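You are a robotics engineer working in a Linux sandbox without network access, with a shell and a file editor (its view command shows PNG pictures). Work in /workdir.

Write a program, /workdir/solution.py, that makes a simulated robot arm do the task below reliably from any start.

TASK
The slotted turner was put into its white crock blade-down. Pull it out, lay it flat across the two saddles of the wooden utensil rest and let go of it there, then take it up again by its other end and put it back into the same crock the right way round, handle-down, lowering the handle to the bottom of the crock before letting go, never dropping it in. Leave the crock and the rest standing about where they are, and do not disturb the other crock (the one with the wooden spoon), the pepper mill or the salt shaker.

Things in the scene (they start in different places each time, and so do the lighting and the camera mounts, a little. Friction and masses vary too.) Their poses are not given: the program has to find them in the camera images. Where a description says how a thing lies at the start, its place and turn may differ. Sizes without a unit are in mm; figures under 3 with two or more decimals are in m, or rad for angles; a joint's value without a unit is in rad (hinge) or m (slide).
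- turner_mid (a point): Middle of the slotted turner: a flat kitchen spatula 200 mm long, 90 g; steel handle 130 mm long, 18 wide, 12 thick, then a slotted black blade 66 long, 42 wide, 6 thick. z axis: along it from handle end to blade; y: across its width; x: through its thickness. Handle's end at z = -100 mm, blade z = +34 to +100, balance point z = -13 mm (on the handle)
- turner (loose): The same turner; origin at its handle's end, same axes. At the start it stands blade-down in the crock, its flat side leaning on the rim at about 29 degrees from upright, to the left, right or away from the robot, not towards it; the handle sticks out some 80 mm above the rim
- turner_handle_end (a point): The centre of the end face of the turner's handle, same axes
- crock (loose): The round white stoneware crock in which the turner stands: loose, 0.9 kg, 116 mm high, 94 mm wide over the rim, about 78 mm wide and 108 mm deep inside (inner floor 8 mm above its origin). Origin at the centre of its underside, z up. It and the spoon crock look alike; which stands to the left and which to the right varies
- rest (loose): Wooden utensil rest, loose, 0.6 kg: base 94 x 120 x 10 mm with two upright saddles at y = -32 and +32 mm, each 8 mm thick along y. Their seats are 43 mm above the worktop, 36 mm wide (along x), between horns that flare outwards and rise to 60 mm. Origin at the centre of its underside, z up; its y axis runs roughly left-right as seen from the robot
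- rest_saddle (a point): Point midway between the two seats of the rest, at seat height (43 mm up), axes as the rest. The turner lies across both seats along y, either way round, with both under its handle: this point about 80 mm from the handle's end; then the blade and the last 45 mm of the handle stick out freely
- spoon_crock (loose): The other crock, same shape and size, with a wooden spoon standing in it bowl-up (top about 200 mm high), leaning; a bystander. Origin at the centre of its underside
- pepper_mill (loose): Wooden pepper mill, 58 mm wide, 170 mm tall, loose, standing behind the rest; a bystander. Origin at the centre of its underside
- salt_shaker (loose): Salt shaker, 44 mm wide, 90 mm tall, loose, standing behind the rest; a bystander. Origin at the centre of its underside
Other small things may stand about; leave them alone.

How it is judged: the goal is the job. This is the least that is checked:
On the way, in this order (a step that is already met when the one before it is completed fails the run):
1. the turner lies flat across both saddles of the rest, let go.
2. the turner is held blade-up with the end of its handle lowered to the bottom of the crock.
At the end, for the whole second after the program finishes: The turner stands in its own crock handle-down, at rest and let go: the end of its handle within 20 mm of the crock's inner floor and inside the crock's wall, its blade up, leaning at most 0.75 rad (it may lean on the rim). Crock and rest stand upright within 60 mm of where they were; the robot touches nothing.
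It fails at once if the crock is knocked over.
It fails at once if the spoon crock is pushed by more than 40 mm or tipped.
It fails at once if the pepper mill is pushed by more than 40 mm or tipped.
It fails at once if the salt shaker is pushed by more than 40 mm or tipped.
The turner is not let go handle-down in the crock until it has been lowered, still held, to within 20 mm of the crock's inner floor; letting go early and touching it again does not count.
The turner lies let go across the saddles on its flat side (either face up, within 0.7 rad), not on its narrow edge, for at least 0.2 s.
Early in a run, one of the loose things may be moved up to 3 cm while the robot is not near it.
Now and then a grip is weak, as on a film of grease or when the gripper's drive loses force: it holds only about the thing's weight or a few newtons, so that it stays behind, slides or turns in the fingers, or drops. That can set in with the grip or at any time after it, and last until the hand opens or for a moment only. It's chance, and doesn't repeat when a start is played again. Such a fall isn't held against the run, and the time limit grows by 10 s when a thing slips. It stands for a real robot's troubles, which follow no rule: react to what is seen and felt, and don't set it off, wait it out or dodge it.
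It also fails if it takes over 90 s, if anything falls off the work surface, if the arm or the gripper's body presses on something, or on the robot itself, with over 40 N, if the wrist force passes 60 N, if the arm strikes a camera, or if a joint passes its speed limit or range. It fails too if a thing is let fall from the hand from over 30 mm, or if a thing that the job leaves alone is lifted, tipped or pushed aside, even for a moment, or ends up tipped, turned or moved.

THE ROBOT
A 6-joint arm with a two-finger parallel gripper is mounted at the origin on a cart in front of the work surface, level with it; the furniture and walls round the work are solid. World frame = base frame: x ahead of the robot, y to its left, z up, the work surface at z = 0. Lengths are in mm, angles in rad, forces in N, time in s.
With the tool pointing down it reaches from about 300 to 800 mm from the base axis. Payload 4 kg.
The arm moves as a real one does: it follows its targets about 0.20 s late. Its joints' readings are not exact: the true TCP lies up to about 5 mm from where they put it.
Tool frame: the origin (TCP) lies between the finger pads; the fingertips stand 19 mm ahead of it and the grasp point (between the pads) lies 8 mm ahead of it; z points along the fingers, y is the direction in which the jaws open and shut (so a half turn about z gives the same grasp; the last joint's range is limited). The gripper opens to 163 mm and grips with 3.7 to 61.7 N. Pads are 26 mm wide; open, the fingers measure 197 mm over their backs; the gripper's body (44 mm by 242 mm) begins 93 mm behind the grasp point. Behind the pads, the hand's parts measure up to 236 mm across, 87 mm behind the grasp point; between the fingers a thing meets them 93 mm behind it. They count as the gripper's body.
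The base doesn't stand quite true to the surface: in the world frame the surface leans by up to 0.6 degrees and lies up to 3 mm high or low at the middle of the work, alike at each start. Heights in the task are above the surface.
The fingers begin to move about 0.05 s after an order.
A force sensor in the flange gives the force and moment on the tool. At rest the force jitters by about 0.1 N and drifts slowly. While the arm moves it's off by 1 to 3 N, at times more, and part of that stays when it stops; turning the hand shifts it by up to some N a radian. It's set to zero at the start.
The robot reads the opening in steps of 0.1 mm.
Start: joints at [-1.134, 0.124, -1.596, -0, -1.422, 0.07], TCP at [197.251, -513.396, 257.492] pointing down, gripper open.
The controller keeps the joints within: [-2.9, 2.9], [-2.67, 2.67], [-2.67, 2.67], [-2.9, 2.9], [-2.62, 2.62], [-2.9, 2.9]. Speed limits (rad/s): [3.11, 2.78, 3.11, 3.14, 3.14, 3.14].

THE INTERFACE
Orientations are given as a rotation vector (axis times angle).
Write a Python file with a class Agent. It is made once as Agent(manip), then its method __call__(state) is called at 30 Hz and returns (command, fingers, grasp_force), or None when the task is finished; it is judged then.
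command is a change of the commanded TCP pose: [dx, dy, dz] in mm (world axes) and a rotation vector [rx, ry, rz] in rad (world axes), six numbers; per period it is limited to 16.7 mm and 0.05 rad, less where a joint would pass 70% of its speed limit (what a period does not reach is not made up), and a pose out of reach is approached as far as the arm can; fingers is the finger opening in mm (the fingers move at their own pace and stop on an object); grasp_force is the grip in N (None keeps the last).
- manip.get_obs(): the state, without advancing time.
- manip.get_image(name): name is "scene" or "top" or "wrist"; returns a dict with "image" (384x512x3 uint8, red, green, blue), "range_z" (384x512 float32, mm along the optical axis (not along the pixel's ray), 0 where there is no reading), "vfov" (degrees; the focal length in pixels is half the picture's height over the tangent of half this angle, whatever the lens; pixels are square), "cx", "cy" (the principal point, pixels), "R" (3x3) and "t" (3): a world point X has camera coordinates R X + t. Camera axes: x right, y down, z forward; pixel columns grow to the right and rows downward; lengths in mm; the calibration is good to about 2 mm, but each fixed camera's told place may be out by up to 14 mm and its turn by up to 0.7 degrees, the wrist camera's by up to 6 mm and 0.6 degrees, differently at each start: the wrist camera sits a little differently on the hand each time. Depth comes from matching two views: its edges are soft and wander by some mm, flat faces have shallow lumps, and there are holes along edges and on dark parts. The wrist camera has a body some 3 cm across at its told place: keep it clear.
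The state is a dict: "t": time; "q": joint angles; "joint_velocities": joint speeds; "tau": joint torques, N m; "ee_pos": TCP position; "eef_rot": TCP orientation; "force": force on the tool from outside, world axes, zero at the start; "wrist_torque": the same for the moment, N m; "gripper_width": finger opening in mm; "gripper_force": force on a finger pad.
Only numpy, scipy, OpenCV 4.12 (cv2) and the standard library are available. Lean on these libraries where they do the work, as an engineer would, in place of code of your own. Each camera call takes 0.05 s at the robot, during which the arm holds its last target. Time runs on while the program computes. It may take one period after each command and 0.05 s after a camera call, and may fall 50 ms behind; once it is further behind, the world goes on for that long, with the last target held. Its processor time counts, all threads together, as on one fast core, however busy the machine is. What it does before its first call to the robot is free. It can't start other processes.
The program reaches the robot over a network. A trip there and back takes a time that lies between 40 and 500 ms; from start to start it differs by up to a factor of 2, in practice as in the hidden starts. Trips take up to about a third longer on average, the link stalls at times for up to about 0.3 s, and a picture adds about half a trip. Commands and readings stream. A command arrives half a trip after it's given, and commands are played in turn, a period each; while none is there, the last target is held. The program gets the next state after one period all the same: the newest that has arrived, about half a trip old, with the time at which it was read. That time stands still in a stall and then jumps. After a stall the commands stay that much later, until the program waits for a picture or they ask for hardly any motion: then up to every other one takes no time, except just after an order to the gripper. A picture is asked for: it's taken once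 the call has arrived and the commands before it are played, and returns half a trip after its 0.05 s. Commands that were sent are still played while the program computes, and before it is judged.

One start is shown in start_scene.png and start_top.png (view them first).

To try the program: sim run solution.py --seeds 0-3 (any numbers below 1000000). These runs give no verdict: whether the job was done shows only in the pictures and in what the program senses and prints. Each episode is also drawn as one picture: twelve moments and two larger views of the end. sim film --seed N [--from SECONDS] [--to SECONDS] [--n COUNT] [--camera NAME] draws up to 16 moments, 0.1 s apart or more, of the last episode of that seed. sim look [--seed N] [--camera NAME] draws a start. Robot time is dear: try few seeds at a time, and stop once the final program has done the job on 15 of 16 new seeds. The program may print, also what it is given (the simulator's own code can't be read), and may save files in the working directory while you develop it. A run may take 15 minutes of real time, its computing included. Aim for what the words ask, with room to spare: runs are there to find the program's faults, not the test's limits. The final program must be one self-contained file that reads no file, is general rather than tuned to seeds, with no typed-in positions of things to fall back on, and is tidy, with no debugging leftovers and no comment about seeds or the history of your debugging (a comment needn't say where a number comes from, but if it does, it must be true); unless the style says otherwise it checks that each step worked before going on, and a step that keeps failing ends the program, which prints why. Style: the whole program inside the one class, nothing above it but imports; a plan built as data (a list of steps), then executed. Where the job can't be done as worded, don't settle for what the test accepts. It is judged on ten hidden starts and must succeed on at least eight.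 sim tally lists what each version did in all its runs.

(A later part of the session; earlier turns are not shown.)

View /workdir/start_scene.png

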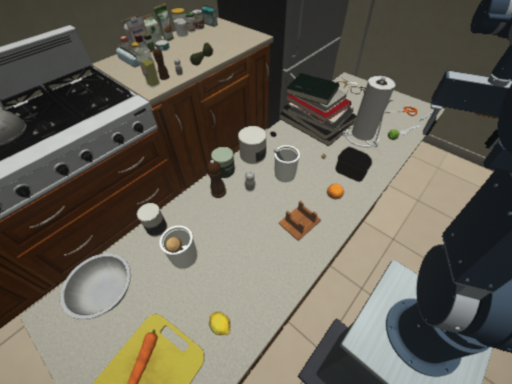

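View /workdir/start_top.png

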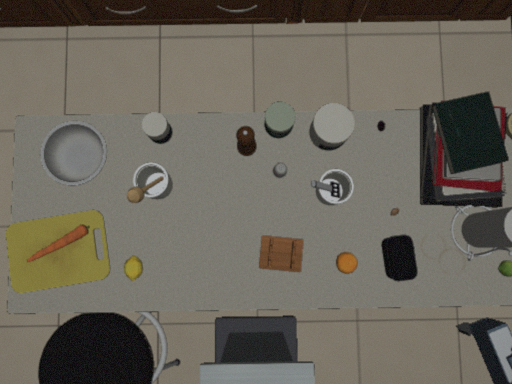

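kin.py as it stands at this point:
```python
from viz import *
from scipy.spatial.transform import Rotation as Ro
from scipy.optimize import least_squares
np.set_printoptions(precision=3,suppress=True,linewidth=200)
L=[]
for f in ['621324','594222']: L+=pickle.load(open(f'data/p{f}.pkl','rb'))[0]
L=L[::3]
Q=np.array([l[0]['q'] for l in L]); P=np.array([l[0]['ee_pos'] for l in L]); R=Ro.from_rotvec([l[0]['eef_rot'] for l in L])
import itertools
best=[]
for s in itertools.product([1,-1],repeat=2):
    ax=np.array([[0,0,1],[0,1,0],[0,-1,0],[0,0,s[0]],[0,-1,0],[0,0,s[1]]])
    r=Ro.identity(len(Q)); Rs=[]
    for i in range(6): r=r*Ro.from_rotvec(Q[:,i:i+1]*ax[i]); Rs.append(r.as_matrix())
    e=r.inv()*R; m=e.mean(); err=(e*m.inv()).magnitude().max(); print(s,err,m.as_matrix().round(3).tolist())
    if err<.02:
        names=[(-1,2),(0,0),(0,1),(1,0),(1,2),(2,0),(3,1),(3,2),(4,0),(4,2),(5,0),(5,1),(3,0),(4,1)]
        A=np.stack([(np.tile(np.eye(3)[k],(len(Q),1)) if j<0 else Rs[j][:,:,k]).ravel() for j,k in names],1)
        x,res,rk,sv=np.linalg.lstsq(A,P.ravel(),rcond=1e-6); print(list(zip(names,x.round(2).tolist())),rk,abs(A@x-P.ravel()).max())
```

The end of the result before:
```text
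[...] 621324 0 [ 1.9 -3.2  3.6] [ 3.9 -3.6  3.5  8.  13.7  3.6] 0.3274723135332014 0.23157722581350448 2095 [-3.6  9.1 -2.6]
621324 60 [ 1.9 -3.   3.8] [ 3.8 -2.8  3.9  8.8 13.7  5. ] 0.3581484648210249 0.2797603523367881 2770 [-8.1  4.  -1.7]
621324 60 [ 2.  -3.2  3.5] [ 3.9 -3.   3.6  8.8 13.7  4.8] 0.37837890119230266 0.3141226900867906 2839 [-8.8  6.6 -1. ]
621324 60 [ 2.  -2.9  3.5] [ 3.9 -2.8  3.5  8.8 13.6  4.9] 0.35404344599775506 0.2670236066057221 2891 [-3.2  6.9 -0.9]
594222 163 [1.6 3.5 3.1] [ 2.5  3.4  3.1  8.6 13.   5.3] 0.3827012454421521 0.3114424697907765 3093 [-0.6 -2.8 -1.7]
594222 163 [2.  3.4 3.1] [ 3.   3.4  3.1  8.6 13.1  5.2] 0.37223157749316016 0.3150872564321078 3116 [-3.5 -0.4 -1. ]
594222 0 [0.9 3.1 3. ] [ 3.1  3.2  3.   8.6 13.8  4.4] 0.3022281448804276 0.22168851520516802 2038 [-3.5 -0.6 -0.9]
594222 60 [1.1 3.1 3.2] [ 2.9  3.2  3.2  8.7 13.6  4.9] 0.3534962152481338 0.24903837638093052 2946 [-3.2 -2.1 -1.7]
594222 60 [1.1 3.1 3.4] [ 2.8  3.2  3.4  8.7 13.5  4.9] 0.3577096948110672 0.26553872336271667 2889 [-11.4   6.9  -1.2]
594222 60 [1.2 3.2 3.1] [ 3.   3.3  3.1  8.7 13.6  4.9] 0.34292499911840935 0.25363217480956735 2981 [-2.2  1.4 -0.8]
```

```bash
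cd /workdir; cat > solution.py <<'E'
import itertools
from types import SimpleNamespace

import cv2
import numpy as np
from scipy.optimize import least_squares
from scipy.spatial import cKDTree
from scipy.spatial.transform import Rotation


class Agent:
    """Turns a slotted turner round in its crock, by way of a utensil rest.

    Poses are 4x4 matrices; units are mm, rad, N and s.  The turner's origin is its
    handle's end; a "station" is a distance from there along it.  Everything that takes
    time is a generator that yields one pose command per period.
    """

    PLAN = [
        dict(name="survey", action="survey", on_failure="survey"),
        dict(name="take by handle", action="take", args=("handle",), on_failure="take by handle"),
        dict(name="lay on rest", action="lay_on_rest", on_failure="take by handle"),
        dict(name="check lying", action="check_lying", on_failure="take by handle"),
        dict(name="take by blade", action="take", args=("blade",), on_failure="take by blade"),
        dict(name="stand in crock", action="stand_in_crock", on_failure="take by blade"),
        dict(name="check standing", action="check_standing", on_failure="take by blade"),
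    ]
    MAX_FAILURES = 4

    # Arm geometry, fitted to the robot's joint and pose readings.
    SHOULDER_HEIGHT, SHOULDER_SIDE, UPPER_ARM = 297.42, 15.4, 361.99
    FOREARM, WRIST_SIDE, WRIST_TO_TCP = 509.54, -54.02, 323.5
    # Working range: inside the joint limits, elbow up, away from singular poses.
    Q_LOW = np.array([-2.0, -1.2, -2.6, -2.86, -2.3, -2.86])
    Q_HIGH = np.array([2.0, 1.7, -0.3, 2.86, -0.3, 2.86])
    PERIOD = 1 / 30
    JOINT_SPEED, TURN_SPEED = 1.7, 1.35

    LENGTH, HANDLE_LENGTH = 200.0, 130.0
    WIDTH = {"handle": 18.0, "blade": 42.0}
    OPENING = {"handle": 52.0, "blade": 74.0}
    RIM_HEIGHT, RIM_RADIUS, CROCK_FLOOR = 116.0, 43.0, 8.0
    SEAT_HEIGHT, SADDLE_Y = 43.0, 32.0
    GRIP_FORCE, LOWERING_GRIP_FORCE = 35.0, 15.0
    STANDOFF = 60.0

    # Height map of the things that are to be left alone.
    MAP_ORIGIN, MAP_SHAPE, CELL, MAP_LAYERS = np.array([150.0, -810.0]), (142, 270), 6.0, 70
    UP = np.array([0.0, 0.0, 1.0])

    class Setback(Exception):
        """A step did not work; `resume` may name the step to go back to."""

        def __init__(self, reason, resume=None):
            super().__init__(reason)
            self.resume = resume

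    def __init__(self, manip):
        self.manip = manip
        self.state = None
        self.q = None                 # joint angles of the commanded pose
        self.fingers = 163.0
        self.grip_force = self.GRIP_FORCE
        self.mount_error = None       # true minus told place of the wrist camera, tool axes
        self.told_mount = None
        self.table = np.zeros(3)      # z = table . (x, y, 1)
        self.heights = self.distance_field = None
        self.map_registered = False
        self.crock = self.rest = None
        self.turner = None            # world pose, while it is known and not held
        self.whereabouts = None       # where to look for it first
        self.held = None              # pose in the tool frame, while it is held
        self.held_end = None
        self.program = self.execute(self.PLAN)

    def __call__(self, state):
        self.state = state
        if self.q is None:
            self.q = np.array(state["q"], float)
        command = next(self.program, None)
        return None if command is None else (command, self.fingers, self.grip_force)

    def execute(self, plan):
        names = [step["name"] for step in plan]
        failures = dict.fromkeys(names, 0)
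        index = 0
        while index < len(plan):
            step = plan[index]
            try:
                yield from getattr(self, step["action"])(*step.get("args", ()))
            except self.Setback as setback:
                failures[step["name"]] += 1
                self.report(f"'{step['name']}' failed: {setback}")
                if failures[step["name"]] >= self.MAX_FAILURES:
                    self.report(f"giving up, as '{step['name']}' keeps failing: {setback}")
                    return
                index = names.index(setback.resume or step["on_failure"])
            else:
                self.report(f"'{step['name']}' done")
                index += 1

    def report(self, text):
        print(f"[{self.state['t']:5.1f} s] {text}")

    # ------------------------------------------------------------------ steps

    def survey(self):
        """Calibrate the wrist camera and find the things roughly from above."""
        yield from self.wait(2)
        self.calibrate_wrist_camera()
        view = self.make_view(self.manip.get_image("top"))
        self.fit_table(view, 35.0)
        view.usable &= ~self.shows_robot(view)
        self.heights = self.rasterize(view.points[view.usable], view.height[view.usable])
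        self.crock, handle_top = self.find_turner_crock(view)
        self.rest = self.find_rest(view)
        cells = self.cell_tops()
        cells[..., 2] = 0.0
        handle = np.linspace(self.crock[:2], handle_top[:2], 12)
        self.heights[cKDTree(handle).query(cells[..., :2], distance_upper_bound=30)[0] < 22] = 0
        self.heights[np.minimum(self.crock_distance(cells), self.rest_distance(cells)) < 15] = 0
        self.update_distance_field()
        self.whereabouts = self.crock + [0, 0, self.RIM_HEIGHT]

    def take(self, end):
        """Grasp the turner by the given end, wherever it is, and lift it clear."""
        if self.held is not None:
            yield from self.stand_in_crock()
        self.fingers, self.grip_force = self.OPENING[end], self.GRIP_FORCE
        if self.turner is None:
            yield from self.locate_turner()
        turner, self.turner = self.turner, None
        grasp = self.choose_grasp(turner, end)
        if grasp is None:
            raise self.Setback(f"no free way to grasp the {end}", "take by handle")
        relative = np.linalg.inv(turner) @ grasp.tool
        yield from self.travel(self.backed_off(grasp.tool, self.STANDOFF))

        view = yield from self.look()
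        anchor = (self.station_point(turner, grasp.station), grasp.station)
        closer = self.find_turner(view, anchor=anchor, across=turner[:3, 1])
        if closer is None:
            raise self.Setback("the turner is no longer where it was seen")
        tool = closer @ relative
        if (np.linalg.norm(tool[:3, 3] - grasp.tool[:3, 3]) > 12
                or not np.isfinite(self.rate(tool[None], end, slack=True)[0])):
            self.turner = closer
            raise self.Setback("the grasp has to be planned anew")
        turner = closer
        yield from self.straight(self.backed_off(tool, 45), 150)
        if (yield from self.straight(tool, 70, guard=8.0)):
            yield from self.straight(self.backed_off(self.tool(), 1.0), 30)
        yield from self.close_on(end, np.linalg.inv(tool) @ turner)

        # A short lift shows whether the turner comes along.
        grasped, way_out = self.tool(), self.way_out(turner)
        yield from self.straight(self.shifted(grasped, way_out * 25 / np.linalg.norm(way_out)), 90)
        view = yield from self.look()
        turned, slid = self.measure_hold(view)
        if turned > 0.15 or slid > 9:
            yield from self.straight(grasped, 30, guard=6.0)
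            yield from self.let_go()
            raise self.Setback("the turner slipped in the fingers on lifting")
        yield from self.straight(self.shifted(grasped, way_out), 200)

    def lay_on_rest(self):
        """Carry the turner over the rest, set it down on both seats and let go."""
        place = self.choose_lay()
        yield from self.travel(self.carrying_pose(place.tool))
        view = yield from self.look()
        self.require_hold(view)
        self.update_map(view, view.tool @ self.held)
        place = self.choose_lay(place)
        yield from self.travel(self.shifted(place.tool, 35 * self.UP))

        view = yield from self.look()
        before = self.held
        turned, _ = self.measure_hold(view)
        if turned > 0.7:
            yield from self.straight(self.shifted(self.tool(), 170 * self.UP), 150)
            raise self.Setback("the turner swung down in the fingers")
        sagged = turned > 0.12
        if sagged:
            # It hinges back to level as the saddles take its weight.
            self.report("the turner sags in the fingers; setting it down")
            self.held = before
        tool = self.rest @ place.local @ np.linalg.inv(self.held)
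        self.grip_force = self.LOWERING_GRIP_FORCE
        yield from self.straight(self.shifted(tool, 20 * self.UP), 80)
        yield from self.straight(self.shifted(tool, 6 * self.UP), 60)
        yield from self.straight(self.shifted(tool, -4 * self.UP), 10, guard=12.0 if sagged else 3.0)
        yield from self.let_go()

    def check_lying(self):
        yield from self.locate_turner()
        local = np.linalg.inv(self.rest) @ self.turner
        if abs(local[1, 2]) < 0.9 or abs(local[2, 0]) < 0.9:
            raise self.Setback("the turner does not lie flat along the rest")
        for y in (-self.SADDLE_Y, self.SADDLE_Y):
            station = (y - local[1, 3]) / local[1, 2]
            x, _, z = self.station_point(local, station)
            if not (25 < station < self.HANDLE_LENGTH and abs(x) < 16 and abs(z - self.SEAT_HEIGHT - 6) < 6):
                raise self.Setback("the handle does not lie on both seats")

    def stand_in_crock(self):
        """Lower the free end of the held turner to the crock's floor and let go."""
        if self.held is None:
            raise self.Setback("the turner is not in the hand")
        low = self.LENGTH if self.held_end == "handle" else 0.0
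        plumb = self.held_end == "handle"
        for _ in range(5):
            place = self.choose_stand(plumb)
            rise = self.RIM_HEIGHT - self.CROCK_FLOOR + 25
            yield from self.travel(self.shifted(place.tool, rise * self.UP))
            view = yield from self.look()
            turned, slid = self.require_hold(view)
            if turned > 0.12 or slid > 12:
                self.report("the turner has moved in the fingers; lining it up again")
                plumb = plumb or turned > 0.12
                continue
            tool = self.translation(self.crock) @ place.local @ np.linalg.inv(self.held)
            self.grip_force = self.LOWERING_GRIP_FORCE
            yield from self.straight(self.shifted(tool, (rise - 10) * self.UP), 100)
            if not (yield from self.straight(self.shifted(tool, 8 * self.UP), 80, guard=8.0)):
                yield from self.straight(self.shifted(tool, -8 * self.UP), 10, guard=3.0)
            view = yield from self.look()
            self.measure_hold(view)
            tip = self.station_point(view.tool @ self.held, low) - self.crock
            if tip[2] < self.CROCK_FLOOR + 10 and np.hypot(*tip[:2]) < 39:
                yield from self.let_go()
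                return
            self.report("the turner has not reached the crock's floor; lifting it again")
            self.grip_force = self.GRIP_FORCE
            yield from self.straight(self.shifted(self.tool(), (self.RIM_HEIGHT + 25 - tip[2]) * self.UP), 120)
        raise self.Setback("the turner cannot be lowered into the crock")

    def check_standing(self):
        yield from self.locate_turner()
        end = self.turner[:3, 3] - self.crock
        if np.hypot(*end[:2]) > 42 or end[2] > self.CROCK_FLOOR + 18 or self.turner[2, 2] < np.cos(0.75):
            raise self.Setback("the turner does not stand handle-down in the crock")

    # ------------------------------------------------------------ hand skills

    def close_on(self, end, expected):
        self.fingers = 0.0
        yield from self.wait_for_fingers()
        width = self.state["gripper_width"]
        if abs(width - self.WIDTH[end]) > 6:
            self.fingers = self.OPENING[end]
            yield from self.wait_for_fingers()
            yield from self.straight(self.backed_off(self.tool(), self.STANDOFF), 150)
            raise self.Setback(f"the fingers closed to {width:.0f} mm, not on the {end}")
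        self.held, self.held_end = expected, end

    def let_go(self):
        self.whereabouts = self.station_point(self.tool() @ self.held, self.LENGTH / 2)
        self.held = None
        self.fingers = self.OPENING[self.held_end]
        yield from self.wait_for_fingers()
        yield from self.straight(self.backed_off(self.tool(), self.STANDOFF), 150)

    def wait_for_fingers(self):
        """Wait until the fingers have moved and come to a stop, two seconds at most."""
        start, readings = self.state["gripper_width"], {}
        for _ in range(60):
            yield from self.wait(1)
            readings[self.state["t"]] = width = self.state["gripper_width"]
            recent = list(readings.values())[-5:]
            if abs(width - self.fingers) < 1 or (abs(width - start) > 3 and len(recent) == 5 and np.ptp(recent) < 0.3):
                return

    def check_not_lost(self):
        if self.held is not None and self.state["gripper_width"] < 3:
            self.whereabouts = self.station_point(self.measured_tool() @ self.held, self.LENGTH / 2)
            self.whereabouts[2] = min(self.whereabouts[2], self.RIM_HEIGHT)
            self.held = None
            raise self.Setback("the turner slipped out of the fingers")

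    def measure_hold(self, view):
        """Update the turner's pose in the hand; return how far it has turned and slid.

        Both are infinite if it cannot be seen.
        """
        station = self.grip_station(self.held)
        expected = view.tool @ self.held
        found = self.find_turner(view, anchor=(self.station_point(expected, station), station),
                                 across=expected[:3, 1], in_hand=True)
        if found is None:
            return np.inf, np.inf
        self.held = np.linalg.inv(view.tool) @ found
        turned = np.arccos(np.clip(found[:3, 2] @ expected[:3, 2], -1, 1))
        return turned, abs(self.grip_station(self.held) - station)

    def require_hold(self, view):
        change = self.measure_hold(view)
        if not np.isfinite(change[0]):
            raise self.Setback("the held turner cannot be seen")
        return change

    def locate_turner(self):
        """Look for the free turner: where it should be, then over the work area."""
        middle = (self.crock + self.rest[:3, 3]) / 2
        spots = [(self.whereabouts, 0.0), (middle, 130.0), (self.rest[:3, 3], 130.0), (self.crock, 130.0)]
        for spot, extra in spots:
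            yield from self.travel(self.viewing_pose(spot, extra))
            view = yield from self.look()
            self.turner = self.find_turner(view)
            if self.turner is not None:
                self.whereabouts = self.station_point(self.turner, self.LENGTH / 2)
                self.update_map(view, self.turner)
                return
        raise self.Setback("the turner is nowhere to be seen")

    # ----------------------------------------------- choice of grasp and place

    def grasp_options(self, turner, end):
        """Reachable grasps across the turner's width, cheapest first.

        The fingers meet the turner at a slant, with its long part on the camera's side.
        """
        along = self.UP * (1 if end == "handle" else -1)
        stations = {20.0: 0.0, 80.0: 3.0} if end == "handle" else {168.0: 0.0, 180.0: 0.4}
        slants = {1.05: 0.0, 0.9: 0.1, 0.75: 0.4, 1.2: 0.2, 1.38: 0.5, np.pi / 2: 0.8, 1.8: 1.5}
        depths = {3.0: 0.0, 15.0: 1.5}
        skews = {(0, 0): 0.0}
        for sign in (-1, 1):
            skews.update({(0.15 * sign, 0): 1.0, (0.3 * sign, 0): 2.0, (0, 0.3 * sign): 4.0})
        twists = [self.rotation(self.UP * roll) for roll, _ in skews]
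        yaws = [self.rotation(self.UP * yaw) for _, yaw in skews]
        options = []
        for station, slant, depth, face in itertools.product(stations, slants, depths, (1, -1)):
            normal = np.array([face, 0.0, 0.0])
            z = np.cos(slant) * along - np.sin(slant) * normal
            x = np.sin(slant) * along + np.cos(slant) * normal
            square = self.pose(x, z, station * self.UP - depth * z)
            for twist, yaw, penalty in zip(twists, yaws, skews.values()):
                options.append(SimpleNamespace(
                    tool=turner @ twist @ square @ yaw, square=square, station=station,
                    cost=stations[station] + slants[slant] + depths[depth] + penalty))
        options = self.ranked(options, lambda tools: self.rate(tools, end))
        return self.ranked(options, lambda tools: 0.3 * self.rate(self.backed_off(tools, self.STANDOFF), end))

    def choose_grasp(self, turner, end):
        """The best grasp, counting how well the turner can be put down with it."""
        blade_costs = self.blade_grasp_costs() if end == "handle" else None
        best, best_cost, tried = None, np.inf, set()
        for grasp in self.grasp_options(turner, end):
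            if grasp.cost >= best_cost or (best is not None and len(tried) >= 10):
                break
            if id(grasp.square) in tried:
                continue
            tried.add(id(grasp.square))
            held = np.linalg.inv(grasp.square)
            places = self.lay_options(held, blade_costs) if end == "handle" else self.stand_options(held, end)
            if places and grasp.cost + places[0].cost < best_cost:
                best, best_cost = grasp, grasp.cost + places[0].cost
        return best

    def lying_pose(self, side, face=1, middle=82.0, roll=0.0):
        """The turner on the seats, in the rest's frame, blade towards side * y."""
        height = self.SEAT_HEIGHT + 6 * np.cos(roll) + 9 * abs(np.sin(roll))
        flat = self.pose(face * self.UP, np.array([0.0, side, 0.0]), [0.0, -side * middle, height])
        return flat @ self.rotation(self.UP * roll)

    def blade_grasp_costs(self):
        """For each way round on the rest, the cost of taking the turner up again."""
        options = {side: self.grasp_options(self.rest @ self.lying_pose(side), "blade") for side in (1, -1)}
        return {side: found[0].cost if found else 50.0 for side, found in options.items()}

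    def lay_options(self, held, blade_costs):
        middles, rolls = {82.0: 0.0, 87.0: 0.6}, {0.0: 0.0, 0.3: 2.5, -0.3: 2.5}
        to_tool, options = np.linalg.inv(held), []
        for side, face, middle, roll in itertools.product((1, -1), (1, -1), middles, rolls):
            local = self.lying_pose(side, face, middle, roll)
            options.append(SimpleNamespace(tool=self.rest @ local @ to_tool, local=local, side=side,
                                           cost=blade_costs[side] + middles[middle] + rolls[roll]))
        return self.ranked(options, lambda tools: self.rate(tools, "handle", held))

    def choose_lay(self, earlier=None):
        costs = self.blade_grasp_costs()
        if earlier is not None:
            costs[-earlier.side] += 2.0
        options = self.lay_options(self.held, costs)
        if not options:
            raise self.Setback("the turner cannot be laid down as it is held")
        return options[0]

    def stand_options(self, held, end, plumb=False):
        """Poses with the free end on the crock's floor, best leaning away from the hand."""
        leans = {0.0: 0.0} if plumb else {0.26: 0.0, -0.26: 0.0, 0.0: 1.0}
        upright = np.eye(4) if end == "blade" else self.pose(np.eye(3)[0], -self.UP, self.LENGTH * self.UP)
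        to_tool, options = np.linalg.inv(held), []
        for lean in leans:
            foot = [-np.tan(lean) * (self.RIM_HEIGHT - self.CROCK_FLOOR) / 2, 0, self.CROCK_FLOOR + 6 * abs(lean)]
            leaning = self.translation(foot) @ self.rotation([0, lean, 0]) @ upright
            for heading in np.arange(24) * np.pi / 12:
                local = self.rotation(self.UP * heading) @ leaning
                tool = self.translation(self.crock) @ local @ to_tool
                options.append(SimpleNamespace(tool=tool, local=local, cost=leans[lean] + 2 * (1 + tool[2, 2])))
        options = self.ranked(options, lambda tools: self.rate(tools, end, held))
        return self.ranked(options, lambda tools: self.rate(self.shifted(tools, 135 * self.UP), end, held))

    def choose_stand(self, plumb):
        options = self.ranked(self.stand_options(self.held, self.held_end, plumb),
                              lambda tools: 0.6 * np.linalg.norm(self.inverse_kinematics(tools) - self.q, axis=1))
        if not options:
            raise self.Setback("no free way to the crock")
        return options[0]

    @staticmethod
    def ranked(options, extra_cost):
        """Add a cost that depends on the tool pose; drop the impossible, sort the others."""
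        if options:
            for option, cost in zip(options, extra_cost(np.array([option.tool for option in options]))):
                option.cost += cost
        return sorted((option for option in options if np.isfinite(option.cost)), key=lambda option: option.cost)

    def rate(self, tools, end, held=None, slack=False):
        """Cost of tool poses for nearness to joint limits and things; infinite if impossible."""
        q = self.inverse_kinematics(tools)
        margin = np.minimum(q - self.Q_LOW, self.Q_HIGH - q).min(axis=1)
        cost = np.full(len(tools), np.inf)
        ok = np.flatnonzero(margin > (0.0 if slack else 0.05))
        if len(ok):
            fine, broad = self.clearance(q[ok], (self.WIDTH[end], self.OPENING[end]), held, seated=True)
            free = (fine > (-2 if slack else 1)) & (broad > (3 if slack else 8))
            price = (3 * np.maximum(0.25 - margin[ok], 0) + 0.2 * np.maximum(6 - fine, 0)
                     + 0.15 * np.maximum(32 - broad, 0))
            cost[ok[free]] = price[free]
        return cost

    def way_out(self, turner):
        """The shift that lifts the turner clear of whatever it rests in or on."""
        foot = min((self.station_point(turner, s) for s in (0.0, self.LENGTH)), key=lambda point: point[2])
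        if np.hypot(*(foot - self.crock)[:2]) < self.RIM_RADIUS and foot[2] < self.RIM_HEIGHT - 20:
            return self.crock + (self.RIM_HEIGHT + 20) * self.UP - foot
        return 80 * self.UP

    def carrying_pose(self, tool):
        """High over a place, with the hand pitched so that the camera sees below the fingers."""
        pitch = np.arctan2(tool[2, 0], -tool[2, 2]) + 0.2
        pitched = tool @ self.rotation([0, -pitch, 0])
        pitched[2, 3] = 250.0
        return pitched

    def viewing_pose(self, spot, extra):
        """Fingers down, the camera on the far side of the hand and right above the spot."""
        outward = np.append(spot[:2] / np.linalg.norm(spot[:2]), 0.0)
        tool = self.pose(outward, -self.UP, [spot[0], spot[1], np.clip(spot[2] + 150, 200, 270) + extra])
        return tool @ self.translation([-40.0, 0.0, 0.0])

    # ----------------------------------------------------------------- motion

    def tool(self):
        return self.forward_kinematics(self.q[None])[0][0]

    def measured_tool(self):
        return self.translation(self.state["ee_pos"]) @ self.rotation(self.state["eef_rot"])

    def wait(self, periods):
        for _ in range(periods):
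            yield np.zeros(6)

    def settle(self):
        """Wait for the lagging arm to arrive."""
        for _ in range(40):
            self.check_not_lost()
            if self.arrived():
                return
            yield from self.wait(1)

    def arrived(self):
        return (np.abs(self.state["q"] - self.q).max() < 0.008
                and np.abs(self.state["joint_velocities"]).max() < 0.02)

    def command_to(self, q):
        old = self.tool()
        self.q = np.array(q, float)
        new = self.tool()
        return np.r_[new[:3, 3] - old[:3, 3], Rotation.from_matrix(new[:3, :3] @ old[:3, :3].T).as_rotvec()]

    def timed(self, path, speed):
        """Sample a joint path once a period, within the speed limits, with soft ends."""
        tools = self.forward_kinematics(path)[0]
        turns = Rotation.from_matrix(tools[1:, :3, :3] @ tools[:-1, :3, :3].transpose(0, 2, 1)).magnitude()
        spans = np.max([np.linalg.norm(np.diff(tools[:, :3, 3], axis=0), axis=1) / speed, turns / self.TURN_SPEED,
                        np.abs(np.diff(path, axis=0)).max(axis=1) / self.JOINT_SPEED], axis=0)
        clock = np.r_[0.0, np.cumsum(spans + 1e-6)]
        pace = np.convolve(np.ones(int(clock[-1] / self.PERIOD) + 1), np.hanning(int(4 + speed / 25)))
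        times = np.cumsum(pace[1:-1]) / pace.sum() * clock[-1]
        return np.stack([np.interp(times, clock, joint) for joint in path.T], axis=1)

    def follow(self, path, speed, guard=None):
        """Play a joint path.

        With a guard force, stop where that force is met and return whether it was.
        Without, a large force is a setback.
        """
        if guard is not None:
            yield from self.settle()
        baseline = np.array(self.state["force"])
        samples = list(self.timed(path, speed))
        for index in range(len(samples) + (0 if guard is None else 30)):
            if index >= len(samples) and self.arrived():
                break
            yield self.command_to(samples[min(index, len(samples) - 1)])
            self.check_not_lost()
            if np.linalg.norm(self.state["force"] - baseline) > (guard or 25.0):
                for q in self.timed(np.linspace(self.q, self.state["q"], 5), 60 if guard else 300):
                    yield self.command_to(q)
                if guard is None:
                    raise self.Setback("the hand ran into something")
                return True
        return False

    def path_to(self, goal, arch=0.0):
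        """Joint path to a tool pose along a line, arched upwards if asked; None if out of reach."""
        start = self.tool()
        u = np.linspace(0, 1, 41)[:, None]
        share = u * u * (3 - 2 * u)
        q_goal = self.inverse_kinematics(goal[None])[0]
        if not np.isfinite(q_goal).all():
            return None
        tools = self.forward_kinematics(self.q + share * (q_goal - self.q))[0]
        tools[:, :3, 3] = start[:3, 3] + share * (goal[:3, 3] - start[:3, 3]) + 4 * arch * u * (1 - u) * self.UP
        path = self.inverse_kinematics(tools)
        inside = (path > np.minimum(self.Q_LOW, self.q) - 0.01) & (path < np.maximum(self.Q_HIGH, self.q) + 0.01)
        return path if inside.all() else None

    def straight(self, goal, speed, guard=None):
        path = self.path_to(goal)
        if path is None:
            raise self.Setback("a pose is out of the arm's reach")
        return (yield from self.follow(path, speed, guard))

    def travel(self, goal):
        """Move to a pose by the lowest arch that keeps clear of things."""
        best, best_room = None, -np.inf
        opening = (self.state["gripper_width"], max(self.state["gripper_width"], self.fingers))
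        for arch in (0, 25, 50, 85, 130, 180):
            path = self.path_to(goal, arch)
            if path is None:
                continue
            room = np.minimum(*self.clearance(path, opening, self.held))
            enough = min(30.0, room[0] - 3, room[-1] - 3)
            if room.min() > best_room:
                best, best_room = path, room.min()
            if best_room >= enough:
                break
        if best is None or best_room < min(enough, 5.0):
            raise self.Setback("no free path for the arm")
        yield from self.follow(best, 400 if self.held is None else 280)

    # ------------------------------------------------ kinematics and clearance

    def forward_kinematics(self, q):
        """Tool poses, wrist centres, wrist hinge axes and elbows for rows of joint angles."""
        def turn(axis, angle):
            return Rotation.from_rotvec(np.outer(angle, np.eye(3)[axis])).as_matrix()
        base = turn(2, q[:, 0])
        upper = base @ turn(1, q[:, 1])
        fore = upper @ turn(1, -q[:, 2]) @ turn(2, q[:, 3])
        hand = fore @ turn(1, -q[:, 4]) @ turn(2, q[:, 5] + np.pi)
        elbow = self.SHOULDER_HEIGHT * self.UP + self.SHOULDER_SIDE * base[..., 1] + self.UPPER_ARM * upper[..., 2]
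        wrist = elbow + self.FOREARM * fore[..., 2]
        tools = np.tile(np.eye(4), (len(q), 1, 1))
        tools[:, :3, :3] = hand
        tools[:, :3, 3] = wrist + self.WRIST_SIDE * fore[..., 1] + self.WRIST_TO_TCP * hand[..., 2]
        return tools, wrist, fore[..., 1], elbow

    def inverse_kinematics(self, tools):
        """Elbow-up joint angles (NaN out of reach), iterating on the wrist's side offset."""
        approach = tools[:, :3, 2]
        hinge = np.zeros_like(approach)
        a, b = self.UPPER_ARM, self.FOREARM
        for _ in range(10):
            wrist = tools[:, :3, 3] - self.WRIST_TO_TCP * approach - self.WRIST_SIDE * hinge
            radius = np.sqrt(np.maximum(wrist[:, 0] ** 2 + wrist[:, 1] ** 2 - self.SHOULDER_SIDE ** 2, 1.0))
            z = wrist[:, 2] - self.SHOULDER_HEIGHT
            q1 = np.arctan2(wrist[:, 1], wrist[:, 0]) - np.arctan2(self.SHOULDER_SIDE, radius)
            cosine = (radius ** 2 + z ** 2 - a * a - b * b) / (2 * a * b)
            bend = np.arccos(np.clip(cosine, -1, 1))
            q2 = np.arctan2(radius, z) - np.arctan2(b * np.sin(bend), a + b * np.cos(bend))
            fore = Rotation.from_euler("ZY", np.c_[q1, q2 + bend]).as_matrix()
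            m = fore.transpose(0, 2, 1) @ tools[:, :3, :3]
            q4 = np.arctan2(m[:, 1, 2], m[:, 0, 2])
            previous, hinge = hinge, fore[..., 1] * np.cos(q4)[:, None] - fore[..., 0] * np.sin(q4)[:, None]
        q = np.c_[q1, q2, -bend, q4, -np.arccos(np.clip(m[:, 2, 2], -1, 1)), np.arctan2(-m[:, 2, 1], m[:, 2, 0])]
        q[(np.abs(cosine) > 1) | (np.abs(hinge - previous).max(axis=1) > 2e-3)] = np.nan
        return q

    def arm_spheres(self, q):
        """Tool poses, and centres and radii of spheres covering hand, camera, wrist and forearm."""
        tools, wrist, hinge, elbow = self.forward_kinematics(q)
        body = self.lattice((-10, 10), np.linspace(-108, 108, 8), (-92, -128, -163))
        neck = np.r_[self.lattice([0], [0], (-200, -240, -280)), [self.told_mount[:3, 3]]]
        arm = [wrist + side * hinge for side in (-50, 0, 45)] + [wrist + u * (elbow - wrist) for u in (0.15, 0.3, 0.5)]
        centres = np.concatenate([self.apply(tools, np.r_[body, neck]), np.stack(arm, axis=1)], axis=1)
        return tools, centres, np.repeat([15.0, 30.0, 58.0], [len(body), len(neck), len(arm)])

    def clearance(self, q, opening, held=None, seated=False):
        """Per joint pose: room between fingers and the things handled, and all other room.

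        `opening` is the range the jaws sweep; a `seated` turner may touch rest and crock.
        """
        tools, centres, radii = self.arm_spheres(q)
        broad = (np.minimum(self.bystander_distance(centres), self.workpiece_distance(centres)) - radii).min(axis=1)
        sides = np.linspace(opening[0] / 2, opening[1] / 2 + 17, 3)
        fingers = self.apply(tools, self.lattice((-13, 0, 13), np.r_[sides, -sides], (19, 10, 0, -15, -45)))
        fine = self.workpiece_distance(fingers).min(axis=1)
        broad = np.minimum(broad, self.bystander_distance(fingers).min(axis=1) + 6)
        if held is not None:
            spine = np.r_[self.lattice([0], [0], np.linspace(6, 126, 7)), self.lattice([0], (-15, 15), (140, 167, 194))]
            turner = self.apply(tools @ held, spine)
            broad = np.minimum(broad, self.bystander_distance(turner).min(axis=1) - 8)
            if not seated:
                fine = np.minimum(fine, self.workpiece_distance(turner).min(axis=1) - 8)
        return fine, broad

    @staticmethod
    def box_distance(points, centre, half):
        """Signed distance to an axis-aligned box."""
        d = np.abs(points - np.asarray(centre, float)) - half
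        return np.linalg.norm(np.maximum(d, 0), axis=-1) + np.minimum(d.max(axis=-1), 0)

    def crock_distance(self, points):
        local = points - self.crock
        section = np.stack([np.hypot(local[..., 0], local[..., 1]), local[..., 2]], axis=-1)
        return np.minimum(self.box_distance(section, (43, 58), (4, 58)), self.box_distance(section, (0, 4), (43, 4)))

    def rest_distance(self, points, rest=None):
        local = self.apply(np.linalg.inv(self.rest if rest is None else rest), points)
        local[..., :2] = np.abs(local[..., :2])
        boxes = [((0, 0, 5), (47, 60, 5)), ((0, 32, 21.5), (39, 4, 21.5)), ((30, 32, 30), (9, 4, 30))]
        return np.min([self.box_distance(local, *box) for box in boxes], axis=0)

    def turner_distance(self, points, turner):
        local = self.apply(np.linalg.inv(turner), points)
        return np.minimum(self.box_distance(local, (0, 0, 65), (3, 6, 62)) - 3,
                          self.box_distance(local, (0, 0, 166), (3, 21, 34)))

    def height_of(self, points):
        return points[..., 2] - points[..., :2] @ self.table[:2] - self.table[2]

    def workpiece_distance(self, points):
        return np.min([self.crock_distance(points), self.rest_distance(points), self.height_of(points)], axis=0)

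    def bystander_distance(self, points):
        i, j = self.cell_of(points)
        layer = np.clip(np.rint(points[..., 2] / self.CELL), 0, self.MAP_LAYERS - 1).astype(int)
        return self.distance_field[layer, i, j]

    # ------------------------------------------------------------- height map

    def cell_of(self, points):
        index = np.clip((points[..., :2] - self.MAP_ORIGIN) // self.CELL, 0, np.array(self.MAP_SHAPE) - 1).astype(int)
        return index[..., 0], index[..., 1]

    def cell_tops(self):
        xy = (np.moveaxis(np.indices(self.MAP_SHAPE), 0, -1) + 0.5) * self.CELL + self.MAP_ORIGIN
        return np.dstack([xy, self.heights])

    def rasterize(self, points, heights):
        grid = np.zeros(self.MAP_SHAPE, np.float32)
        raised = heights > 10
        np.maximum.at(grid, self.cell_of(points[raised]), heights[raised])
        grid[[0, -1]] = grid[:, [0, -1]] = 0
        return np.minimum(grid, cv2.dilate(grid, np.array([[1, 1, 1], [1, 0, 1], [1, 1, 1]], np.uint8)))

    def update_distance_field(self):
        """Distance to the mapped things, layer by layer, good up to ten cells."""
        flat = np.array([cv2.distanceTransform((self.heights <= max(layer - 0.5, 0) * self.CELL).astype(np.uint8),
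                                               cv2.DIST_L2, 5) for layer in range(self.MAP_LAYERS)])
        flat = np.minimum(flat, 18) ** 2
        field = flat.copy()
        for drop in range(1, 18):
            np.minimum(field[drop:], flat[:-drop] + drop * drop, out=field[drop:])
        self.distance_field = np.sqrt(field) * self.CELL

    def register_map(self, view):
        """Shift what the top camera found to where the wrist camera sees it."""
        points, heights = view.points[view.usable][::15], view.height[view.usable][::15]
        i, j = self.cell_of(points)
        near = cv2.dilate(self.heights, np.ones((13, 13)))[i, j] > 0
        i, j, heights = i[near], j[near], heights[near]
        padded = np.pad(self.heights, 5)
        shift = min(itertools.product(range(-5, 6), repeat=2), key=lambda s: np.minimum(
            np.abs(padded[i + 5 - s[0], j + 5 - s[1]] - heights), 20).sum() + np.hypot(*s))
        self.heights = np.roll(self.heights, shift, axis=(0, 1))
        self.crock[:2] += np.array(shift) * self.CELL
        self.rest[:2, 3] += np.array(shift) * self.CELL
        self.map_registered = True

    def update_map(self, view, turner):
        """Clear what the camera now sees through; add what it sees besides the things handled."""
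        row, column, depth, inside = self.project(view, self.cell_tops())
        self.heights[inside & view.usable[row, column] & (view.depth[row, column] > depth + 25)] = 0
        raised = view.usable & (view.height > 10) & (view.depth < 600)
        points, heights = view.points[raised], view.height[raised]
        other = ((self.turner_distance(points, turner) > 30)
                 & (self.crock_distance(points) > 15) & (self.rest_distance(points) > 15)
                 & (np.hypot(*(points - self.crock)[:, :2].T) > self.RIM_RADIUS))
        self.heights = np.maximum(self.heights, self.rasterize(points[other], heights[other]))
        self.update_distance_field()

    # ---------------------------------------------------------------- cameras

    def make_view(self, shot, correction=np.zeros(3)):
        """A picture with its points in world coordinates."""
        depth = shot["range_z"]
        camera = np.eye(4)
        camera[:3, :3] = shot["R"].T
        camera[:3, 3] = correction - shot["R"].T @ shot["t"]
        focal = depth.shape[0] / 2 / np.tan(np.radians(shot["vfov"]) / 2)
        row, column = np.indices(depth.shape, dtype=np.float32)
        local = np.dstack([(column - shot["cx"]) / focal * depth, (row - shot["cy"]) / focal * depth, depth])
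        square = np.ones((3, 3), np.uint8)
        step = cv2.dilate(depth, square) - cv2.erode(np.where(depth > 0, depth, np.float32(1e5)), square)
        hue, saturation, value = cv2.split(cv2.cvtColor(cv2.blur(shot["image"], (2, 2)), cv2.COLOR_RGB2HSV))
        return SimpleNamespace(camera=camera, focal=focal, centre=(shot["cx"], shot["cy"]), depth=depth,
                               points=self.apply(camera, local), usable=(depth > 0) & (step < 0.05 * depth),
                               value=value, saturation=saturation, wooden=(hue < 22) & (saturation > 90) & (value > 35))

    def project(self, view, points):
        """Row, column and depth of world points, and whether they fall inside the picture."""
        local = self.apply(np.linalg.inv(view.camera), points)
        pixel = np.rint(local[..., :2] / np.maximum(local[..., 2:], 1.0) * view.focal + view.centre)
        clipped = np.clip(pixel, 0, np.array(view.depth.shape[::-1]) - 1).astype(int)
        return clipped[..., 1], clipped[..., 0], local[..., 2], (pixel == clipped).all(axis=-1) & (local[..., 2] > 1)

    def calibrate_wrist_camera(self):
        """Find the error in the camera's told place by fitting the fingers' shape to its depth."""
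        view = self.make_view(self.manip.get_image("wrist"))
        to_tool = np.linalg.inv(self.measured_tool())
        self.told_mount = to_tool @ view.camera
        local = self.apply(to_tool, view.points)
        half = self.state["gripper_width"] / 2
        on_finger = (view.depth > 0) & (self.box_distance(
            np.dstack([local[..., 0], np.abs(local[..., 1]), local[..., 2]]), (0, half + 8, -28), (22, 18, 36)) < 0)
        points = local[cv2.erode(on_finger.astype(np.uint8), np.ones((3, 3))) > 0][::5]
        if len(points) < 100:
            raise self.Setback("the wrist camera does not show the fingers")

        def misfit(error):
            p = points + error
            p[:, 1] = np.abs(p[:, 1]) - half
            groove = 0.85 * (5.3 - p[:, 1] - 0.62 * np.abs(p[:, 0]))
            pad = np.maximum(self.box_distance(p, (0, 4.25, -9), (13, 4.25, 28)), groove)
            return np.minimum(pad, self.box_distance(p, (0, 13.5, -35), (13, 5, 54)))
        self.mount_error = least_squares(misfit, np.zeros(3), loss="soft_l1", f_scale=0.5, max_nfev=30).x

    def look(self):
        """Take a wrist picture at rest and update table, crock and rest from it."""
        yield from self.settle()
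        shot = self.manip.get_image("wrist")
        yield from self.wait(1)
        self.check_not_lost()
        view = self.wrist_view(shot, self.state["gripper_width"])
        if not self.map_registered:
            self.register_map(view)
        self.refine_crock(view)
        self.refine_rest(view)
        return view

    def wrist_view(self, shot, opening):
        correction = shot["R"].T @ self.told_mount[:3, :3].T @ self.mount_error
        view = self.make_view(shot, correction)
        view.tool = self.shifted(view.camera, -correction) @ np.linalg.inv(self.told_mount)
        parts = [self.lattice((-13, 13), (side * opening / 2, side * (opening / 2 + 19)), (-80, 19)) for side in (1, -1)]
        parts.append(self.lattice((-22, 22), (-121, 121), (-110, -77)))
        hand = np.zeros(view.depth.shape, np.uint8)
        for corners in parts:
            local = self.apply(np.linalg.inv(view.camera) @ view.tool, corners)
            pixels = local[:, :2] / local[:, 2:] * view.focal + view.centre
            cv2.fillConvexPoly(hand, cv2.convexHull(pixels.astype(np.int32)), 1)
        view.hand = cv2.dilate(hand, np.ones((9, 9))) > 0
        view.usable &= ~view.hand
        self.fit_table(view, 12.0 if self.map_registered else 30.0)
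        worktop = view.value[view.usable & (np.abs(view.height) < 3)]
        view.dark = view.value < 0.36 * (np.median(worktop) if len(worktop) else 120)
        return view

    def fit_table(self, view, band):
        points = view.points[view.usable][::9]
        points = points[(np.abs(points[:, 2]) < band) & (points[:, 0] > 250) & (np.abs(points[:, 1]) < 500)]
        if len(points) > 1000:
            basis = np.c_[points[:, :2], np.ones(len(points))]
            level = np.abs(points[:, 2] - np.median(points[:, 2])) < band / 3
            for tolerance in (6, 4, 3, 3):
                self.table = np.linalg.lstsq(basis[level], points[level, 2], rcond=None)[0]
                level = np.abs(basis @ self.table - points[:, 2]) < tolerance
        view.height = self.height_of(view.points)

    def on_table(self, xy):
        return np.r_[xy, self.table[:2] @ xy + self.table[2]]

    def shows_robot(self, view):
        tools, centres, _ = self.arm_spheres(self.q[None])
        fingers = self.apply(tools[0], self.lattice([0], (-90, 90), (10, -30, -70)))
        high = view.usable & (view.height > tools[0, 2, 3] - 80)
        robot = np.zeros_like(high)
        robot[high] = cKDTree(np.r_[centres[0], fingers]).query(view.points[high])[0] < 110
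        return robot

    # ------------------------------------------------------ finding the things

    def find_turner_crock(self, view):
        """Of the two open rings at rim height, the one out of which steel sticks, not wood."""
        radius = np.hypot(*np.mgrid[-12:13, -12:13]) * self.CELL

        def share(mask, inner, outer):
            kernel = ((radius >= inner) & (radius < outer)).astype(np.float32)
            return cv2.filter2D(mask.astype(np.float32), -1, kernel / kernel.sum())
        h = self.heights
        score = share((h > 80) & (h < 135), 37, 47) - share(h > 80, 0, 26) - share(h > 60, 58, 70)
        crocks = []
        for _ in range(2):
            _, quality, _, (j, i) = cv2.minMaxLoc(score)
            cv2.circle(score, (j, i), 14, -1.0, -1)
            xy = (np.array([i, j]) + 0.5) * self.CELL + self.MAP_ORIGIN
            distance = np.linalg.norm(view.points[..., :2] - xy, axis=-1)
            utensil = (view.depth > 0) & (view.height > 135) & (distance < 85)
            if quality > 0.2 and utensil.sum() > 5:
                outward = view.points[utensil][:, :2].mean(axis=0) - xy
                crocks.append((np.median(view.saturation[utensil]), xy, xy + 90 * outward / np.linalg.norm(outward)))
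        saturation, xy, handle_top = min(crocks, key=lambda crock: crock[0], default=(np.inf, None, None))
        if saturation > 70:
            raise self.Setback("no crock with the turner in it is to be seen")
        return np.r_[xy, 0.0], handle_top

    def find_rest(self, view):
        """The low wood-coloured patch whose outline is most like the rest's base."""
        low = (view.depth > 0) & (view.height > -5) & (view.height < 70)
        mask = cv2.morphologyEx((view.wooden & low).astype(np.uint8), cv2.MORPH_CLOSE, np.ones((3, 3)))
        count, labels, stats, _ = cv2.connectedComponentsWithStats(mask)
        patches = []
        for label in range(1, count):
            if stats[label, cv2.CC_STAT_AREA] > 400:
                centre, size, angle = cv2.minAreaRect(view.points[(labels == label) & low][:, :2].astype(np.float32))
                yaw = np.radians(angle) + (np.pi / 2 if size[0] > size[1] else 0.0)
                patches.append((abs(min(size) - 94) + abs(max(size) - 120), centre, yaw))
        misfit, centre, yaw = min(patches, default=(np.inf, None, None))
        if misfit > 50:
            raise self.Setback("the rest is not to be seen")
        return self.translation([*centre, 0.0]) @ self.rotation(self.UP * yaw)

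    def refine_crock(self, view):
        """Fit a circle to the rim, if enough of it shows."""
        rim = view.points[view.usable & ~view.wooden & (np.abs(view.height - self.RIM_HEIGHT) < 5)][:, :2]
        rim = self.thinned(rim[np.linalg.norm(rim - self.crock[:2], axis=1) < 95], 300)
        if len(rim) < 100:
            return
        offsets = np.arange(-45, 46, 3)
        centres = self.crock[:2] + self.lattice(offsets, offsets)
        on_ring = np.abs(np.linalg.norm(rim - centres[:, None], axis=-1) - self.RIM_RADIUS) < 5
        best = on_ring.sum(axis=1).argmax()
        rim = rim[on_ring[best]]
        centre = least_squares(lambda c: np.linalg.norm(rim - c, axis=1) - self.RIM_RADIUS, centres[best]).x
        if len(np.unique(np.floor(np.arctan2(*(rim - centre).T) * 12 / np.pi))) >= 11:
            self.crock = self.on_table(centre)

    def refine_rest(self, view):
        """Fit the rest's shape to the wood-coloured points, if both saddles show."""
        wood = view.points[view.usable & view.wooden & (view.height > 6) & (view.height < 66)]
        wood = wood[np.linalg.norm(wood[:, :2] - self.rest[:2, 3], axis=1) < 115]
        tall = self.height_of(wood) > 35
        if tall.sum() < 200 or (~tall).sum() < 1000:
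            return
        wood = np.r_[self.thinned(wood[tall], 250), self.thinned(wood[~tall], 250)]
        start = self.rest.copy()
        start[:3, 3] = self.on_table(start[:2, 3])
        offsets = self.lattice(np.arange(-42, 43, 6), np.arange(-42, 43, 6), [0])
        misfit = np.minimum(np.abs(self.rest_distance(wood[::4] - offsets[:, None], start)), 10).sum(axis=1)

        def moved(x):
            return self.shifted(start @ self.rotation(self.UP * x[3] / 50), x[:3])
        fit = least_squares(lambda x: self.rest_distance(wood, moved(x)), np.r_[offsets[misfit.argmin()], 0.0] + 0.01,
                            loss="cauchy", f_scale=1.5, max_nfev=20)
        local = self.apply(np.linalg.inv(moved(fit.x)), wood[np.abs(fit.fun) < 2.5])
        horns = local[local[:, 2] > self.SEAT_HEIGHT + 7]
        if len(local) > 0.7 * len(wood) and len(horns) > 10 and (np.ptp(horns[:, :2], axis=0) > 45).all():
            self.rest = moved(fit.x)

    def find_turner(self, view, anchor=None, across=None, in_hand=False):
        """The turner's pose, or None: a line of grey points with a black blade at one end.

        `anchor` is a point and the station expected there, `across` the expected y axis.
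        """
        raised = view.usable & (view.height > 4.5) & (view.height < 450) & (view.dark | (view.saturation < 70))
        points, dark = view.points[raised], view.dark[raised]
        mapped = cv2.dilate(self.heights, np.ones((3, 3)))[self.cell_of(points)]
        keep = (self.crock_distance(points) > 4) & ((mapped == 0) | (view.height[raised] > mapped + 5))
        if anchor is not None:
            keep &= np.linalg.norm(points - anchor[0], axis=1) < self.LENGTH + 20
        if in_hand:
            keep &= np.abs((points - view.tool[:3, 3]) @ view.tool[:3, 1]) < 40
        blade, grey = points[keep & dark], self.thinned(points[keep & ~dark], 2500)

        best, best_score = None, 55.0
        for centre, axis, handle in self.grey_lines(grey, view.camera[:3, 3]):
            score, pose = self.match_outline(view, centre, axis, anchor, across)
            if score > best_score:
                best, best_score = (pose, handle), score
        if best is None:
            return None
        pose, handle = best
        blade = blade[self.turner_distance(blade, pose) < 5]
        surface = np.r_[self.thinned(handle, 300), self.thinned(blade, 120)]
        middle = self.translation(90 * self.UP)

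        def moved(x):
            return pose @ middle @ self.translation([x[0], x[1], 0]) @ self.rotation(x[2:] / 50) @ np.linalg.inv(middle)
        fit = least_squares(lambda x: np.r_[self.turner_distance(surface, moved(x)), 0.3 * x], np.full(5, 0.01),
                            loss="soft_l1", f_scale=1.0, max_nfev=15)
        pose = moved(fit.x)
        if across is not None and pose[:3, 1] @ across < 0:
            pose = pose @ self.rotation(np.pi * self.UP)
        return pose

    @staticmethod
    def grey_lines(points, eye):
        """Up to four handle-thick lines (RANSAC): a point on the axis, its direction, its points."""
        random = np.random.default_rng(0)
        for _ in range(4):
            if len(points) < 40:
                return
            first, second = points[random.integers(len(points), size=(2, 120))]
            axes = (second - first) / (np.linalg.norm(second - first, axis=1, keepdims=True) + 1e-6)
            offsets = points[::4] - first[:, None]
            along = np.einsum("ijk,ik->ij", offsets, axes)
            best = (((offsets ** 2).sum(axis=-1) - along ** 2 < 81) & (np.abs(along) < 130)).sum(axis=1).argmax()
            centre, axis = first[best], axes[best]
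            for _ in range(4):
                near = ((np.linalg.norm(np.cross(points - centre, axis), axis=1) < 11)
                        & (np.abs((points - centre) @ axis) < 130))
                if near.sum() < 10:
                    return
                centre = points[near].mean(axis=0)
                axis = np.linalg.svd(points[near] - centre, full_matrices=False)[2][0]
            behind = np.cross(axis, np.cross(centre - eye, axis))
            yield centre + 5 * behind / np.linalg.norm(behind), axis, points[near]
            points = points[~near]

    def match_outline(self, view, centre, axis, anchor, across):
        """Slide and roll the turner's outline along a line; return the best score (mm) and pose."""
        pitch = 2.0
        offsets = np.arange(-220, 221, pitch)
        spine = centre + offsets[:, None] * axis
        side = np.cross(axis, view.camera[:3, 3] - centre)
        grazing = np.linalg.norm(side) / np.linalg.norm(view.camera[:3, 3] - centre)
        side /= np.linalg.norm(side)
        front = np.cross(side, axis)
        tolerance = 3 + 3 / max(grazing, 0.2)

        def sample(points):
            row, column, depth, inside = self.project(view, points)
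            gap = view.depth[row, column] - depth
            read = view.depth[row, column] > 0
            visible = inside & ~view.hand[row, column] & ~(read & (gap < -tolerance - 8))
            return (row, column), visible, read, gap

        pixel, visible, read, gap = sample(spine + 5.5 * front + np.multiply.outer([-4, 0, 4, -17, 17], side)[:, None])
        steel = read & (np.abs(gap) < tolerance) & ~view.dark[pixel] & ~view.wooden[pixel] & (view.height[pixel] > 4.5)
        handle = ((visible & read) * (2.0 * steel - 1))[:3].mean(axis=0) - (visible & steel)[3:].mean(axis=0)

        if across is None:
            across = np.cross(axis, self.UP) if abs(axis[2]) < 0.995 else side
        across = np.cross(axis, np.cross(across, axis))
        across /= np.linalg.norm(across)
        rolls = np.arange(-9, 9) * np.pi / 18
        widths = np.outer(np.cos(rolls), across) + np.outer(np.sin(rolls), np.cross(axis, across))
        lanes = np.array([-17, -8, 0, 8, 17, -27, 27])
        facing = np.cross(widths, axis) * np.sign(np.cross(widths, axis) @ front)[:, None]
        pixel, visible, read, gap = sample(
            spine + (lanes[:, None, None] * widths + 3 * facing)[:, :, None])
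        black = cv2.morphologyEx(view.dark.astype(np.uint8), cv2.MORPH_CLOSE, np.ones((11, 11)))[pixel] > 0
        off_plane = (read & view.dark[pixel]) * np.minimum(np.abs(gap) / (2 * tolerance), 1)
        blade = (visible * (2.0 * black - 1 - off_plane))[:5].mean(axis=0) - (visible & black)[5:].mean(axis=0)

        def total(profile, start, stop):
            """For each place of the handle's end, the profile's sum between two stations."""
            running = np.cumsum(profile, axis=-1)
            index = np.arange(len(offsets)) - 1
            ends = [np.clip(index + int(s / pitch), 0, len(offsets) - 1) for s in (start, stop)]
            return pitch * (running[..., ends[1]] - running[..., ends[0]])
        matches = []
        for way in (1, -1):
            h, b, origins = handle[::way], blade[:, ::way], spine[::way] - way * axis * pitch / 2
            score = (total(h, 0, self.HANDLE_LENGTH) + total(b, self.HANDLE_LENGTH, self.LENGTH)
                     - total(np.maximum(h, 0), -20, 0) - total(np.maximum(b, 0), self.LENGTH, self.LENGTH + 20)
                     - 8 * np.abs(rolls)[:, None])
            if anchor is not None:
                score -= 0.25 * np.linalg.norm(origins + way * anchor[1] * axis - anchor[0], axis=1)
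            roll, place = np.unravel_index(score.argmax(), score.shape)
            matches.append((score[roll, place], self.pose(np.cross(widths[roll], way * axis), way * axis, origins[place])))
        return max(matches, key=lambda match: match[0])

    # ---------------------------------------------------------- small geometry

    @staticmethod
    def pose(x, z, origin):
        matrix = np.eye(4)
        matrix[:3] = np.column_stack([x, np.cross(z, x), z, origin])
        return matrix

    @staticmethod
    def translation(shift):
        matrix = np.eye(4)
        matrix[:3, 3] = shift
        return matrix

    @staticmethod
    def rotation(vector):
        matrix = np.eye(4)
        matrix[:3, :3] = cv2.Rodrigues(np.array(vector, float))[0]
        return matrix

    def shifted(self, poses, shift):
        return self.translation(shift) @ poses

    def backed_off(self, tools, distance):
        return tools @ self.translation(-distance * self.UP)

    @staticmethod
    def apply(poses, points):
        """Points moved by one pose, or by each of several."""
        shift = poses[:3, 3] if poses.ndim == 2 else poses[:, None, :3, 3]
        return points @ np.swapaxes(poses[..., :3, :3], -1, -2) + shift

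    @staticmethod
    def station_point(turner, station):
        return turner[:3, 3] + station * turner[:3, 2]

    @staticmethod
    def grip_station(held):
        return -held[:3, 3] @ held[:3, 2]

    @staticmethod
    def lattice(*axes):
        return np.array(list(itertools.product(*axes)), float)

    @staticmethod
    def thinned(points, count):
        return points[np.linspace(0, len(points) - 1, min(count, len(points))).astype(int)]
E
cat > off.py <<'E'
import pickle,time,numpy as np,cv2
from solution import Agent
np.set_printoptions(precision=2,suppress=True,linewidth=200)
class M:
    def __init__(s,d): s.d=d
    def get_image(s,n): return s.d[n]
def boot(d,st):
    a=Agent(M(d)); a.state=st; a.q=st['q'].copy(); list(a.survey()); return a
def draw(a,v,img,T):
    im=np.clip(img[...,::-1]*1.4,0,255).astype(np.uint8).copy()
    im[cv2.morphologyEx(v.hand.astype(np.uint8),cv2.MORPH_GRADIENT,np.ones((2,2)))>0]=(255,0,255)
    def poly(P,c):
        r,cc,dd,i=a.project(v,P)
        for k in range(len(P)-1):
            if i[k] and i[k+1]: cv2.line(im,(cc[k],r[k]),(cc[k+1],r[k+1]),c,1)
    def dense(P): P=np.array(P,float); return np.vstack([np.linspace(P[i],P[i+1],12) for i in range(len(P)-1)])
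    if T is not None: poly(a.apply(T,dense([[0,9,0],[0,9,130],[0,21,130],[0,21,200],[0,-21,200],[0,-21,130],[0,-9,130],[0,-9,0],[0,9,0]])),(0,255,0))
    t=np.linspace(0,6.29,40); poly(a.crock+np.c_[43*np.cos(t),43*np.sin(t),116+0*t],(0,0,255))
    poly(a.apply(a.rest,dense([[47,60,10],[-47,60,10],[-47,-60,10],[47,-60,10],[47,60,10]])),(255,255,0))
    for y in(-32,32): poly(a.apply(a.rest,dense([[-39,y,60],[-23,y,60],[-18,y,43],[18,y,43],[23,y,60],[39,y,60]])),(255,255,0))
    return im
if __name__=='__main__':
  ims=[]
  for f in ['621324','594222']:
    log,im=pickle.load(open(f'data/p{f}.pkl','rb'))
    t=time.process_time(); a=boot({'top':im[0],'wrist':im[1]},im[1]['st']); print('survey',time.process_time()-t,a.crock,a.rest[:3,3],a.mount_error)
    Q=np.array([l[0]['q'] for l in log]); print('ik',abs(a.inverse_kinematics(a.forward_kinematics(Q)[0])-Q).max(), abs(a.forward_kinematics(Q)[0][:,:3,3]-[l[0]['ee_pos'] for l in log]).max())
    for d in im[2:7]:
        t=time.process_time(); v=a.wrist_view(d,d['st']['gripper_width'])
        if not a.map_registered: a.register_map(v); print('reg',a.crock,a.rest[:3,3])
        a.refine_crock(v); a.refine_rest(v); t1=time.process_time(); T=a.find_turner(v); t2=time.process_time()
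        print(round(t1-t,2),round(t2-t1,2),a.crock,a.rest[:3,3],a.rest[:2,0],None if T is None else (T[:3,3],T[:3,2],T[:3,1],a.station_point(T,200)-a.crock))
        if T is not None:
            a.update_map(v,T); t3=time.process_time(); g=a.choose_grasp(T,'handle'); print('   ',round(t3-t2,2),round(time.process_time()-t3,2),g.cost,g.station,a.inverse_kinematics(g.tool[None]),np.linalg.inv(g.square)[:3,2])
        ims.append(draw(a,v,d['image'],T))
    ims.append(cv2.resize(cv2.applyColorMap(np.clip(a.heights[::-1,::-1],0,255).astype(np.uint8),cv2.COLORMAP_TURBO),(512,384)))
  cv2.imwrite('a.png',np.vstack([np.hstack(ims[i:i+3]) for i in range(0,12,3)]))
E
OMP_NUM_THREADS=1 OPENBLAS_NUM_THREADS=1 python3 off.py
```

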